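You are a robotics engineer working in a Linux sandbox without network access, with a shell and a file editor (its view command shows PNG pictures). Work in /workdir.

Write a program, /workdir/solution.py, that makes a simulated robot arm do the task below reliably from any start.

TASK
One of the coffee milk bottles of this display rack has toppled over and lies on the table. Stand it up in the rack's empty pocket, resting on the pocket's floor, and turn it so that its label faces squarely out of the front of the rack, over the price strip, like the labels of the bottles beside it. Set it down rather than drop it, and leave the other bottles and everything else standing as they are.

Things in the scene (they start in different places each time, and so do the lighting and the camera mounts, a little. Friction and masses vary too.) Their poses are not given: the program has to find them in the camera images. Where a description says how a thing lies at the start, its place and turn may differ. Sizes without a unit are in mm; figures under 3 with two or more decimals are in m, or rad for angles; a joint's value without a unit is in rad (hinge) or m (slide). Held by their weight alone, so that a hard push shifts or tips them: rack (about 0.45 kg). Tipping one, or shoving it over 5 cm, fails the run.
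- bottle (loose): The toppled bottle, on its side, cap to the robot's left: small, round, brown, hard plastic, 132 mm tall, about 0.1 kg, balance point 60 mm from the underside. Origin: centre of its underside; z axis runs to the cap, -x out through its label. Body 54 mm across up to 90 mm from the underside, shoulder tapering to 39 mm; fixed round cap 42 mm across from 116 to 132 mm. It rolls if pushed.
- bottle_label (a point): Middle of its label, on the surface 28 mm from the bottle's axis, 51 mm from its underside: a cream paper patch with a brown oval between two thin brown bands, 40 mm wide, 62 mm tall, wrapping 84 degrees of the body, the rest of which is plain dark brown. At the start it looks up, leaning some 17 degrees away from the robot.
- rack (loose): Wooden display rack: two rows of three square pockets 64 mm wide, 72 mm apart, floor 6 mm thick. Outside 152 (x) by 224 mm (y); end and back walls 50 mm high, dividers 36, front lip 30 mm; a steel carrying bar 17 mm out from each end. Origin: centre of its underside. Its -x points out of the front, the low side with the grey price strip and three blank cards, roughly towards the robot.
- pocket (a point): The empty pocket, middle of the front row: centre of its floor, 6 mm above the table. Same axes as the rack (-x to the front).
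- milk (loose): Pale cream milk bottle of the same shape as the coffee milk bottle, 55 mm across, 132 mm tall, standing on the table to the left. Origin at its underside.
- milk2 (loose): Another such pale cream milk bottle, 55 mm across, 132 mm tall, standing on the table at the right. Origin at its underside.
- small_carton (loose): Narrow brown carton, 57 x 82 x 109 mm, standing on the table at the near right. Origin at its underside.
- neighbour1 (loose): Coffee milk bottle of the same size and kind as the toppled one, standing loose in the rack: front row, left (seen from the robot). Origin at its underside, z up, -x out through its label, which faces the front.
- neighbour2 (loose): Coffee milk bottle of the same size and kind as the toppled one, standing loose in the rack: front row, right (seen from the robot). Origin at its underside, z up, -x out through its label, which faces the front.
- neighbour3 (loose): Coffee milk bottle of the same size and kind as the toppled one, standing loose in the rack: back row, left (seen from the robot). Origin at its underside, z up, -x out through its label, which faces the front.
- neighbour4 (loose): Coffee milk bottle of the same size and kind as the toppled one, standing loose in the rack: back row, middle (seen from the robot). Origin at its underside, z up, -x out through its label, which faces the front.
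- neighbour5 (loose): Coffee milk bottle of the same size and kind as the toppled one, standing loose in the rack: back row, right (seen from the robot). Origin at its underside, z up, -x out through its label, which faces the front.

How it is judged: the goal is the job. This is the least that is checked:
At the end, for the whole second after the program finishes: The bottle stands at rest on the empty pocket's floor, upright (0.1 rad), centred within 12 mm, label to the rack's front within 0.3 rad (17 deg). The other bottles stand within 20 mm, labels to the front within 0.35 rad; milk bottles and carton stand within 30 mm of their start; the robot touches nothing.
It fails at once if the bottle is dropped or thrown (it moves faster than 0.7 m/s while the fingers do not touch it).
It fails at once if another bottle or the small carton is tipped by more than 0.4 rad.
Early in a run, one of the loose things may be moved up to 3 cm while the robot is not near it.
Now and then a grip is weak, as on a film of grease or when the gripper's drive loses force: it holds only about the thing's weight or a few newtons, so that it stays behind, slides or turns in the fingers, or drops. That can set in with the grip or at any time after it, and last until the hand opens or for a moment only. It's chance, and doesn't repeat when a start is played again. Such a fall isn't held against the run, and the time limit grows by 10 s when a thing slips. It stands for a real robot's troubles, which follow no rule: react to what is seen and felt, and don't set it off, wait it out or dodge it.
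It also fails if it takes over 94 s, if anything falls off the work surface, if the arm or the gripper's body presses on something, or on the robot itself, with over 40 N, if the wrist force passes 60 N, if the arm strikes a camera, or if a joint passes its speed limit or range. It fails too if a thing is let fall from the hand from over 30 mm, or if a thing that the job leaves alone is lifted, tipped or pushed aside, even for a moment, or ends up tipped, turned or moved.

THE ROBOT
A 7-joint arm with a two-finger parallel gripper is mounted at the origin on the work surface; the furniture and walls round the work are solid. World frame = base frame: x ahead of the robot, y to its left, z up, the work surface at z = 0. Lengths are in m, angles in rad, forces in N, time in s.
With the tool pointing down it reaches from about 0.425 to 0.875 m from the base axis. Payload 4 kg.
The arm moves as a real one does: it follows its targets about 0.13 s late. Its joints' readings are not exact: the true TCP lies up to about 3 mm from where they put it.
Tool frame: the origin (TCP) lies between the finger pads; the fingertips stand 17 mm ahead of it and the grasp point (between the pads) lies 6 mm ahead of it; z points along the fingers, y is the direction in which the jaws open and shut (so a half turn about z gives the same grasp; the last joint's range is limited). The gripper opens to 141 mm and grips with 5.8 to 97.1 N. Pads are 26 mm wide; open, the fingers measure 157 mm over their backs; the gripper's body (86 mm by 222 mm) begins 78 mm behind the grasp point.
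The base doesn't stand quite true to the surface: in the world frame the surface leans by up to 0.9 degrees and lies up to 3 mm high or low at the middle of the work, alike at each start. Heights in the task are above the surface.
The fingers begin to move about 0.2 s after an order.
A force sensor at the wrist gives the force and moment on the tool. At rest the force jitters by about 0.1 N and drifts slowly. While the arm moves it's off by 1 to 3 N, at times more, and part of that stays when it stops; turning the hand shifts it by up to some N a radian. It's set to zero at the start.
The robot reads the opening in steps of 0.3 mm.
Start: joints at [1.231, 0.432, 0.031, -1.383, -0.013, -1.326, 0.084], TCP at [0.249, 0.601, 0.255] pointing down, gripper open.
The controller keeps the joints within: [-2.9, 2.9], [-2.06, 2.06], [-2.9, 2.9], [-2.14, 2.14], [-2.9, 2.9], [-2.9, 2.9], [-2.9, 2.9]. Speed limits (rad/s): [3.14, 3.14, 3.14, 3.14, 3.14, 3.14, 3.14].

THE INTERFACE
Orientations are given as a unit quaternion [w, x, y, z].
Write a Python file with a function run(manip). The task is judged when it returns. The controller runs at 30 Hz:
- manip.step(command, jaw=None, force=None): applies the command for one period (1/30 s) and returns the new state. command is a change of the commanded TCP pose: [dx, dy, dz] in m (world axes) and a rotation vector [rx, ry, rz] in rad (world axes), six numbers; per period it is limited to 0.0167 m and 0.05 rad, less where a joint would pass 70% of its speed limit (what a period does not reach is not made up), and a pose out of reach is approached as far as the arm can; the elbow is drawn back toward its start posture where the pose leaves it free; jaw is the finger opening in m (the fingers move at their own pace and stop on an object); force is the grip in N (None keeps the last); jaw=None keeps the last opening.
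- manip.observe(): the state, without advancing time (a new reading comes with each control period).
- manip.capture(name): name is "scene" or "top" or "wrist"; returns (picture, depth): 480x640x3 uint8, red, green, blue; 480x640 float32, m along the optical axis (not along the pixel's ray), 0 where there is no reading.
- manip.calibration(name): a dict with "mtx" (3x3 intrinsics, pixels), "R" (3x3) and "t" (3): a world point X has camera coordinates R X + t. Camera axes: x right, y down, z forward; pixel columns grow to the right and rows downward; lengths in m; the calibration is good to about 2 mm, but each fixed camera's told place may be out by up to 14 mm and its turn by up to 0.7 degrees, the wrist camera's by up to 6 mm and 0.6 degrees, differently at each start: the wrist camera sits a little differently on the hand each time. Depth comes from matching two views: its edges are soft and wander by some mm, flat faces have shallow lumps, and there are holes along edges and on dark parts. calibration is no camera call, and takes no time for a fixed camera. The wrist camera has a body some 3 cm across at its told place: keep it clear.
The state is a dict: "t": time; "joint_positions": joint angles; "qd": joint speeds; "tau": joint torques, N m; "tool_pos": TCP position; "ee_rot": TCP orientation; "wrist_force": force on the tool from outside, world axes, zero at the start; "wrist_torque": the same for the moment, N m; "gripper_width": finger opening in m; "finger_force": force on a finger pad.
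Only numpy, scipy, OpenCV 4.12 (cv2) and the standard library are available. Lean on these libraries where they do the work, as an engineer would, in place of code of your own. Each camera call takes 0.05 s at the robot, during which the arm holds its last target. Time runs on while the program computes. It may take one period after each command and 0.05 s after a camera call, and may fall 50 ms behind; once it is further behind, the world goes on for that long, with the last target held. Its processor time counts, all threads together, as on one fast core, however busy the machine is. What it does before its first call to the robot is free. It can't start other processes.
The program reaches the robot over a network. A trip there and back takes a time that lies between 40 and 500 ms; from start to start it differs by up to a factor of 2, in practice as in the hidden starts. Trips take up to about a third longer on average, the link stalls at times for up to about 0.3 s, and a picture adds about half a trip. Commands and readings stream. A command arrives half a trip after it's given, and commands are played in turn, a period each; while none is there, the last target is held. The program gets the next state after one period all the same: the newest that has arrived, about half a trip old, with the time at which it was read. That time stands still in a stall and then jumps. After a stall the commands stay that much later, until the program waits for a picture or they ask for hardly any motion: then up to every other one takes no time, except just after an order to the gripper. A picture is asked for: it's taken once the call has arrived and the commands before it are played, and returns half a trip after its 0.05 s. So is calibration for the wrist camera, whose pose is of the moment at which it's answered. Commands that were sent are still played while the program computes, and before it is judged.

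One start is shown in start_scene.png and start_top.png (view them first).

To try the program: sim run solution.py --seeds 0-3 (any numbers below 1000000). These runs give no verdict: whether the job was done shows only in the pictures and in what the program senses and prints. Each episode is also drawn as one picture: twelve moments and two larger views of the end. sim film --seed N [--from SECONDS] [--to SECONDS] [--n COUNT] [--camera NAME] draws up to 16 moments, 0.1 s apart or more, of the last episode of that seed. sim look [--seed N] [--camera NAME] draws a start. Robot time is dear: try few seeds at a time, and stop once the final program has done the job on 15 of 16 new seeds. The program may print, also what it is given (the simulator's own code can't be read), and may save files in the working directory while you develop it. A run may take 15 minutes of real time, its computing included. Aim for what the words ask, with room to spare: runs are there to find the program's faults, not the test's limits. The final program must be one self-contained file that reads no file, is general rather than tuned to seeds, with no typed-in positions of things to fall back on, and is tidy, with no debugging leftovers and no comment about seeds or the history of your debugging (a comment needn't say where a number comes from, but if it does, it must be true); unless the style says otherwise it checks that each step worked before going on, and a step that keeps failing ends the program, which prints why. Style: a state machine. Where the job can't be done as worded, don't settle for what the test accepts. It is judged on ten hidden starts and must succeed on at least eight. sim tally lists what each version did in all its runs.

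View /workdir/start_scene.png

View /workdir/start_top.png

```bash
cd /workdir; ls -la; sim --help; sim run --help; sim film --help; sim look --help; nproc; python3 -c "import sys;print(sys.version)"; pip list 2>/dev/null
```

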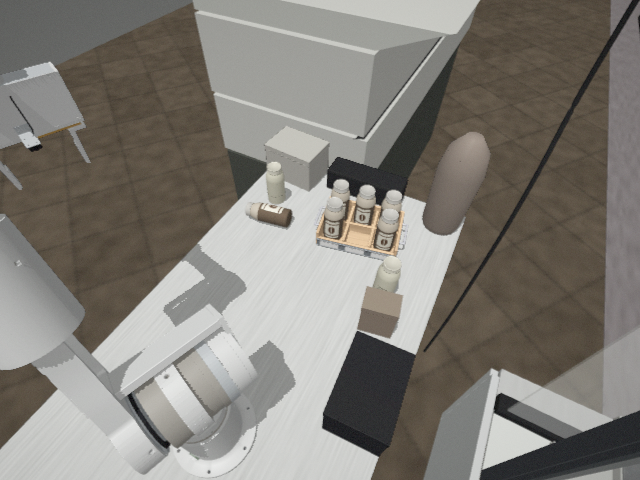

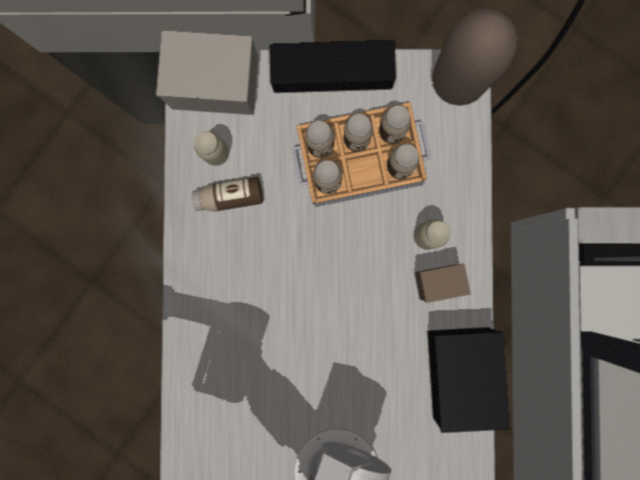

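```text
total 856
drwxr-xr-x  3 agent agent   4096 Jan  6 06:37 .
drwxr-xr-x 23 root  root    4096 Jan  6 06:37 ..
drwxr-xr-x  2 agent agent   4096 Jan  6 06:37 pics
-rw-r--r--  1 agent agent 458309 Jan  1  1970 start_scene.png
-rw-r--r--  1 agent agent 402001 Jan  1  1970 start_top.png
usage: sim [-h] {run,look,film,tally} ...

positional arguments:
  {run,look,film,tally}

options:
  -h, --help            show this help message and exit
usage: sim run [-h] [--seeds SEEDS] [--film] program

positional arguments:
  program

options:
  -h, --help     show this help message and exit
  --seeds SEEDS
  --film
usage: sim film [-h] [--seed SEED] [--from START] [--to STOP] [--n N]
                [--camera CAMERA]

options:
  -h, --help       show this help message and exit
  --seed SEED
  --from START
  --to STOP
  --n N
  --camera CAMERA
usage: sim look [-h] [--seed SEED] [--camera CAMERA]

options:
  -h, --help       show this help message and exit
  --seed SEED
  --camera CAMERA
4
3.13.15 (main, Aug  5 2026, 12:25:43) [GCC 15.3.0]
```

```bash
cd /workdir; for s in 0 1 2 3 4 5; do sim look --seed $s --camera top; done; sim look --seed 0 --camera wrist; sim look --seed 0; ls pics; python3 -c "import numpy,scipy,cv2;print(numpy.__version__,scipy.__version__,cv2.__version__)"; python3 -c "import matplotlib"
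```

```text
picture: /workdir/pics/look_1.png
picture: /workdir/pics/look_2.png
picture: /workdir/pics/look_3.png
picture: /workdir/pics/look_4.png
picture: /workdir/pics/look_5.png
picture: /workdir/pics/look_6.png
picture: /workdir/pics/look_7.png
picture: /workdir/pics/look_8.png
look_1.png
look_2.png
look_3.png
look_4.png
look_5.png
look_6.png
look_7.png
look_8.png
2.3.5 1.16.1 4.12.0
Traceback (most recent call last):
  File "<string>", line 1, in <module>
    import matplotlib
ModuleNotFoundError: No module named 'matplotlib'
```

```bash
cd /workdir; python3 -c "
import cv2,numpy as np
I=[cv2.resize(cv2.imread(f'pics/look_{i}.png'),(640,480)) for i in range(1,9)]
print([cv2.imread(f'pics/look_{i}.png').shape for i in range(1,9)])
cv2.imwrite('m.png',np.vstack([np.hstack(I[0:3]),np.hstack(I[3:6]),np.hstack(I[6:8]+[I[0]*0])]))"
```

View /workdir/m.png

```text
[(480, 640, 3), (480, 640, 3), (480, 640, 3), (480, 640, 3), (480, 640, 3), (480, 640, 3), (480, 640, 3), (480, 640, 3)]
```

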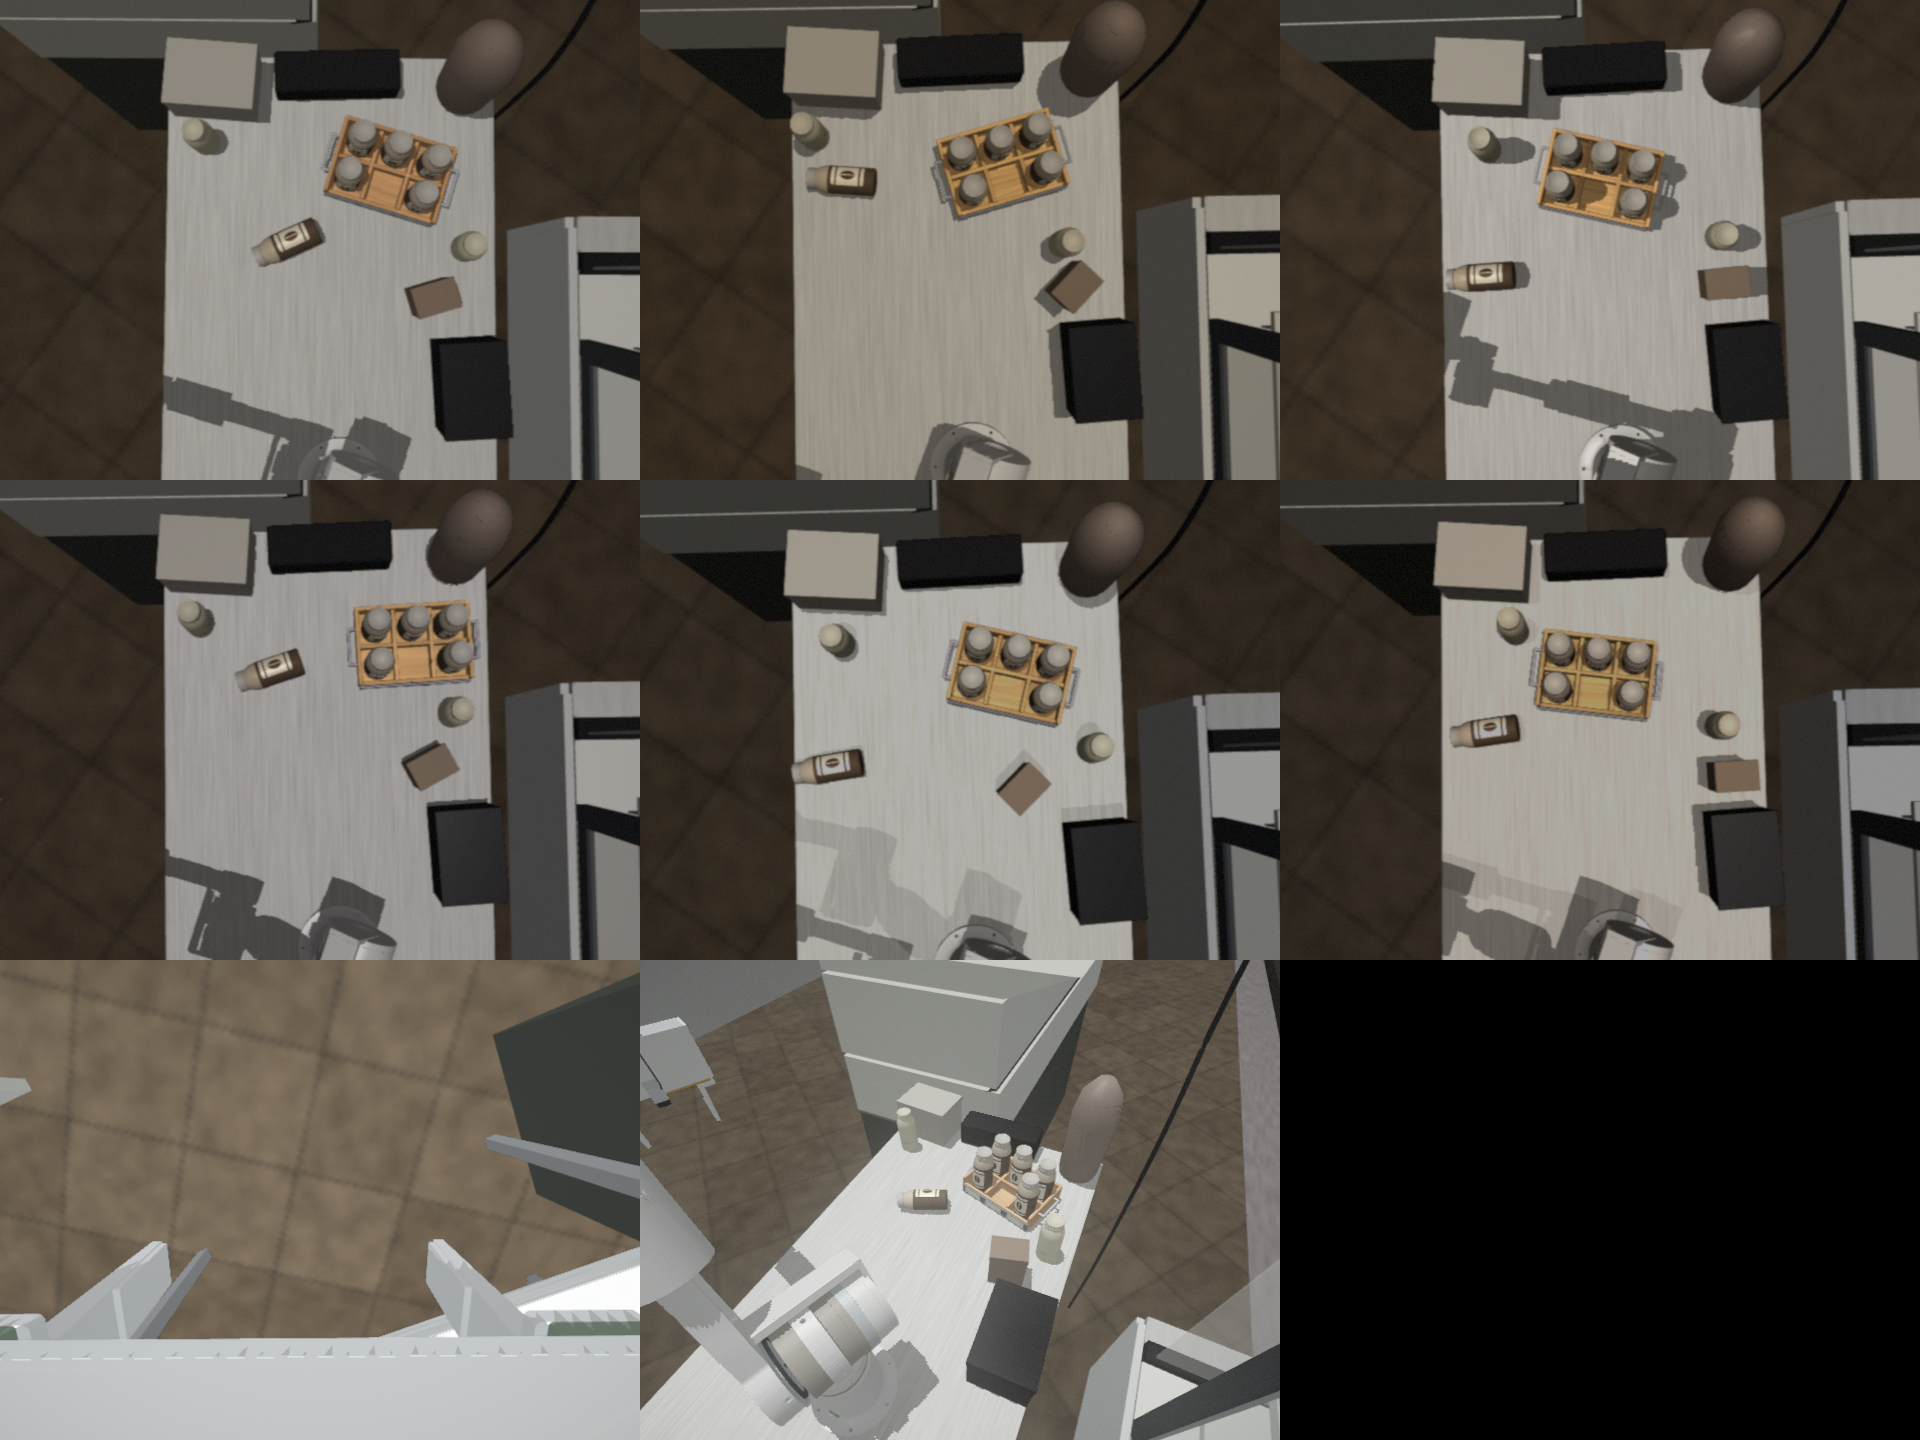

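```bash
cd /workdir; mkdir -p data; cat > probe.py <<'E'
import numpy as np, pickle, time
from scipy.spatial.transform import Rotation as Ro
def run(m):
    log=[];shots=[]
    s=m.observe(); print(s)
    def R(s): q=s['ee_rot']; return Ro.from_quat([q[1],q[2],q[3],q[0]])
    p=np.array(s['tool_pos']); r=R(s)
    print(r.as_matrix())
    def step(c,**k):
        s=m.step(c,**k); log.append(dict(s,cp=p.copy(),cr=r.as_matrix())); return s
    def shot(names=('top','scene','wrist')):
        d={}
        for n in names:
            t=m.observe()['t']
            d[n]=(*m.capture(n),m.calibration(n)); print(n,t,m.observe()['t'])
        d['s']=m.observe(); shots.append(d)
    def go(P,Q,T,**k):
        nonlocal p,r
        p0,r0=p.copy(),r; w=(Q*r0.inv()).as_rotvec(); n=int(T*30)
        for i in range(1,n+1):
            u=i/n;u=u*u*(3-2*u)
            pn=p0+(np.array(P)-p0)*u; rn=Ro.from_rotvec(w*u)*r0
            c=np.r_[pn-p,(rn*r.inv()).as_rotvec()]; p,r=pn,rn; step(c,**k)
        for i in range(20): s=step(np.zeros(6))
        print(np.round(s['joint_positions'],2),np.round(s['tool_pos']-p,4),np.round(s['wrist_force'],2))
    shot()
    r0=r
    Z=lambda a:Ro.from_euler('z',a,degrees=True)
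    go([.5,.2,.3],Z(-50)*r0,2.5); shot()
    go([.55,-.05,.28],Z(-70)*r0,2); shot()
    go([.55,0.0,.3],Ro.from_euler('y',-30,degrees=True)*Z(-70)*r0,2,jaw=.054); shot()
    go([.45,0.1,.3],Ro.from_euler('x',-60,degrees=True)*Z(-70)*r0,3); shot()
    go([.45,0.1,.3],Ro.from_euler('x',-70,degrees=True)*Z(-160)*r0,3); shot()
    go([.45,0.1,.3],Ro.from_euler('x',-70,degrees=True)*Z(20)*r0*Z(10),4,jaw=.141); shot()
    pickle.dump((log,shots),open('data/probe.pkl','wb'))
E
sim run probe.py --seeds 0
```

```text
seed 0: ran (33.12 s, 0.08 s of it while the program computed)
  peaks (forces smoothed over 0.04 s; joint_speed as a share of its limit): {'wrist_N': 1.5, 'joint_speed': 0.34}
  printed:
    {'t': 0.0, 'joint_positions': array([ 1.22780576,  0.43741577,  0.0342531 , -1.38344071, -0.0099404 ,
           -1.32357888,  0.0851205 ]), 'qd': array([ 1.54067633e-03, -1.96032096e-04, -1.04568444e-03,  8.89518467e-04,
            8.69648869e-04,  2.45903055e-03,  7.88376473e-05]), 'tau': array([  0.42152593, -33.89702886,  -1.91657232,  18.74329507,
            -1.09864544,  -0.19502726,   0.03794941]), 'tool_pos': array([0.24804291, 0.60180975, 0.25190553]), 'ee_rot': array([-0.00109728,  0.83199875,  0.55477063, -0.00253386]), 'wrist_force': array([0., 0., 0.]), 'wrist_torque': array([-0.00288043, -0.00186317, -0.00433262]), 'finger_force': 0.0, 'gripper_width': 0.14044199999999998}
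    [[ 3.84446250e-01  9.23131385e-01 -5.43380599e-03]
     [ 9.23142507e-01 -3.84456683e-01 -9.85554470e-04]
     [-2.99885929e-03 -4.63728457e-03 -9.99984751e-01]]
    top 0.0 0.2667
    scene 0.2667 0.6917
    wrist 0.6917 1.3583
    [ 0.66  0.25 -0.24 -1.55  0.06 -1.35  0.11] [ 0.0015 -0.0004  0.0026] [ 2.21 -1.16 -0.27]
    top 4.5417 5.0167
    scene 5.0167 5.425
    wrist 5.425 6.0833
    [ 0.17  0.29 -0.23 -1.55  0.07 -1.32 -0.02] [ 0.0023 -0.0007  0.0027] [ 2.86 -2.15 -0.47]
    top 8.7667 9.2167
    scene 9.2167 9.6667
    wrist 9.6667 10.3417
    [ 0.27 -0.06 -0.14 -2.   -0.12 -0.69  0.24] [ 0.0007 -0.001   0.0036] [ 2.39 -2.44  1.42]
    top 13.0083 13.4167
    scene 13.4167 13.8083
    wrist 13.8083 14.525
    [ 0.77  0.44  0.01 -1.75 -0.68 -1.79  0.99] [ 0.0002 -0.0017  0.0044] [ 2.18 -2.92 -0.57]
    top 18.2083 18.6833
    scene 18.6833 19.1
    wrist 19.1 19.775
    [ 1.08  0.63 -0.39 -1.7  -0.64 -1.74  2.47] [ 0.0006 -0.0016  0.0038] [ 0.01 -3.91  2.9 ]
    top 23.45 24.0
    scene 24.0 24.5667
    wrist 24.5667 25.2417
    [ 0.83  0.53 -0.04 -1.76 -0.74 -1.85 -0.37] [ 0.0002 -0.0021  0.0049] [ 0.07 -1.69 -2.76]
    top 29.9083 30.5
    scene 30.5 30.9083
    wrist 30.9083 31.5833
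seed 0 drawn, picture: /workdir/pics/film_1_0.png
1 run
```

View /workdir/pics/film_1_0.png

```bash
cd /workdir; cat > a1.py <<'E'
import pickle,numpy as np,cv2
from scipy.spatial.transform import Rotation as Ro
np.set_printoptions(precision=4,suppress=True,linewidth=150)
log,shots=pickle.load(open('data/probe.pkl','rb'))
rows=[np.hstack([d[n][0][...,::-1] for n in('top','scene','wrist')]) for d in shots]
cv2.imwrite('m.png',np.vstack(rows[1:4]));cv2.imwrite('m2.png',np.vstack(rows[4:]))
for n in('top','scene','wrist'):
    c=shots[0][n][2];print(n,c,-c['R'].T@c['t'])
for d in shots:
    c=d['wrist'][2];s=d['s'];R=Ro.from_quat(s['ee_rot'],scalar_first=True).as_matrix()
    print(R.T@(-c['R'].T@c['t']-s['tool_pos']),(R.T@c['R'].T).ravel())
E
python3 a1.py
```

View /workdir/m.png

View /workdir/m2.png

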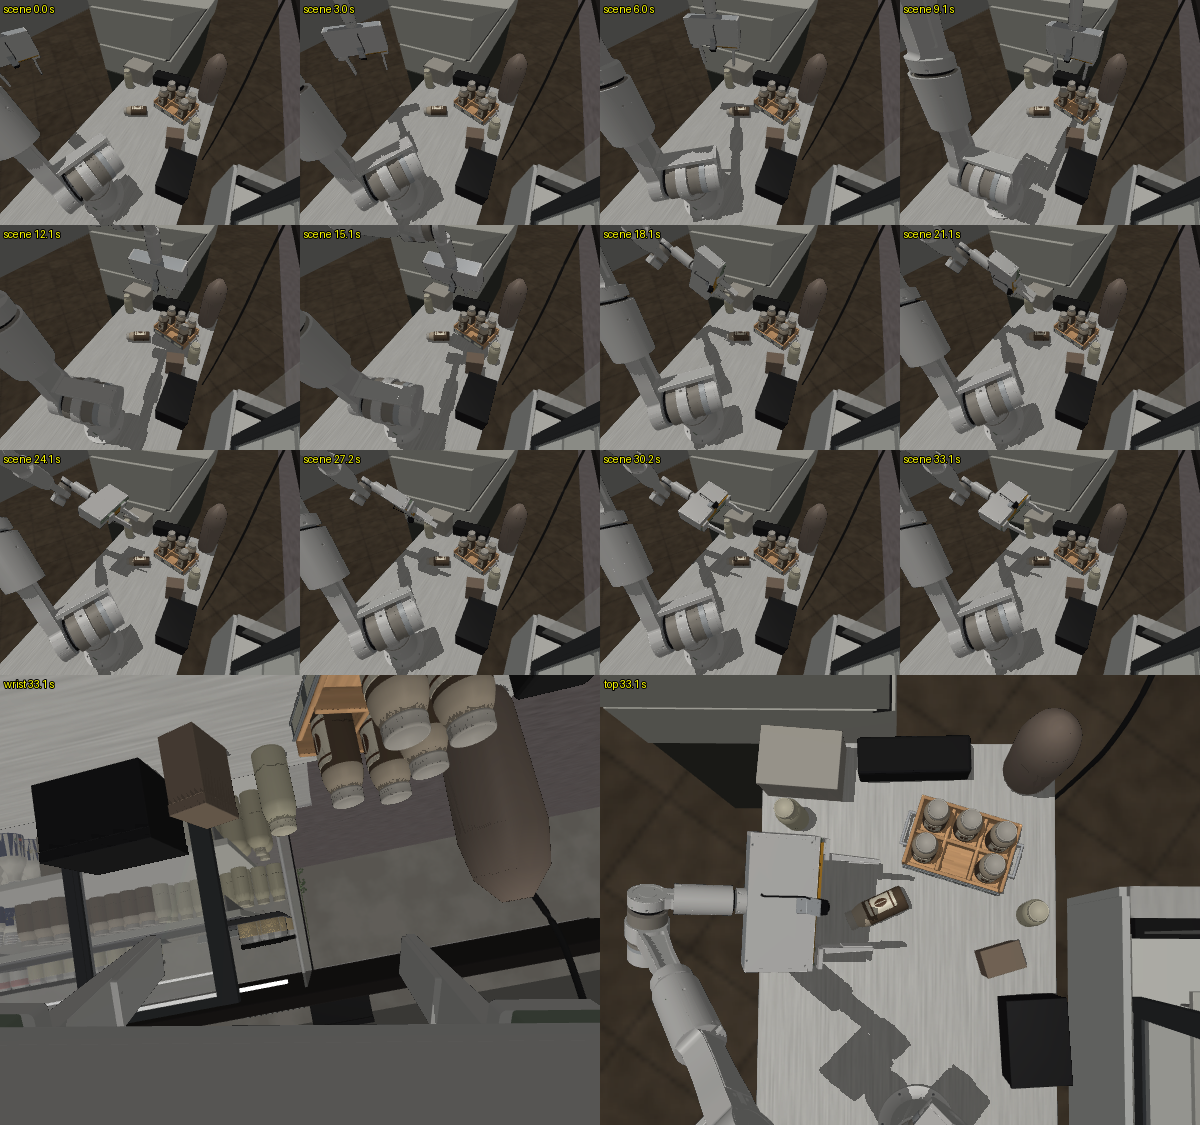

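```text
top {'mtx': array([[697.0314,   0.    , 321.0415],
       [  0.    , 697.0314, 231.4794],
       [  0.    ,   0.    ,   1.    ]]), 'R': array([[-0.003 , -1.    ,  0.0043],
       [-0.9977,  0.0027, -0.0676],
       [ 0.0676, -0.0045, -0.9977]]), 't': array([0.0404, 0.4848, 1.3476])} [0.3927 0.0452 1.3771]
scene {'mtx': array([[358.4444,   0.    , 314.2045],
       [  0.    , 358.4444, 243.3707],
       [  0.    ,   0.    ,   1.    ]]), 'R': array([[ 0.4317, -0.9018, -0.0205],
       [-0.6887, -0.3149, -0.6531],
       [ 0.5825,  0.2961, -0.757 ]]), 't': array([-0.188 ,  0.3515,  0.6971])} [-0.0828 -0.2652  0.7534]
wrist {'mtx': array([[385.1697,   0.    , 317.7977],
       [  0.    , 385.1697, 241.8492],
       [  0.    ,   0.    ,   1.    ]]), 'R': array([[ 0.9231, -0.3847, -0.0039],
       [-0.3698, -0.89  ,  0.2668],
       [-0.1061, -0.2448, -0.9638]]), 't': array([-0.0082,  0.5939,  0.6117])} [0.292  0.6752 0.431 ]
[ 0.0841  0.0114 -0.1794] [-0.0001 -0.9645 -0.264   1.     -0.0003  0.0006 -0.0007 -0.264   0.9645]
[ 0.0841  0.0115 -0.1794] [-0.0001 -0.9645 -0.264   1.     -0.0003  0.0006 -0.0007 -0.264   0.9645]
[ 0.084   0.0114 -0.1794] [-0.0001 -0.9645 -0.2641  1.     -0.0002  0.0006 -0.0007 -0.2641  0.9645]
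[ 0.084   0.0114 -0.1794] [-0.0001 -0.9645 -0.264   1.     -0.0003  0.0006 -0.0007 -0.264   0.9645]
[ 0.084   0.0114 -0.1794] [-0.0001 -0.9645 -0.264   1.     -0.0002  0.0007 -0.0007 -0.264   0.9645]
[ 0.0841  0.0114 -0.1794] [-0.0001 -0.9645 -0.264   1.     -0.0003  0.0006 -0.0007 -0.264   0.9645]
[ 0.084   0.0114 -0.1794] [-0.0001 -0.9645 -0.264   1.     -0.0002  0.0007 -0.0007 -0.264   0.9645]
```

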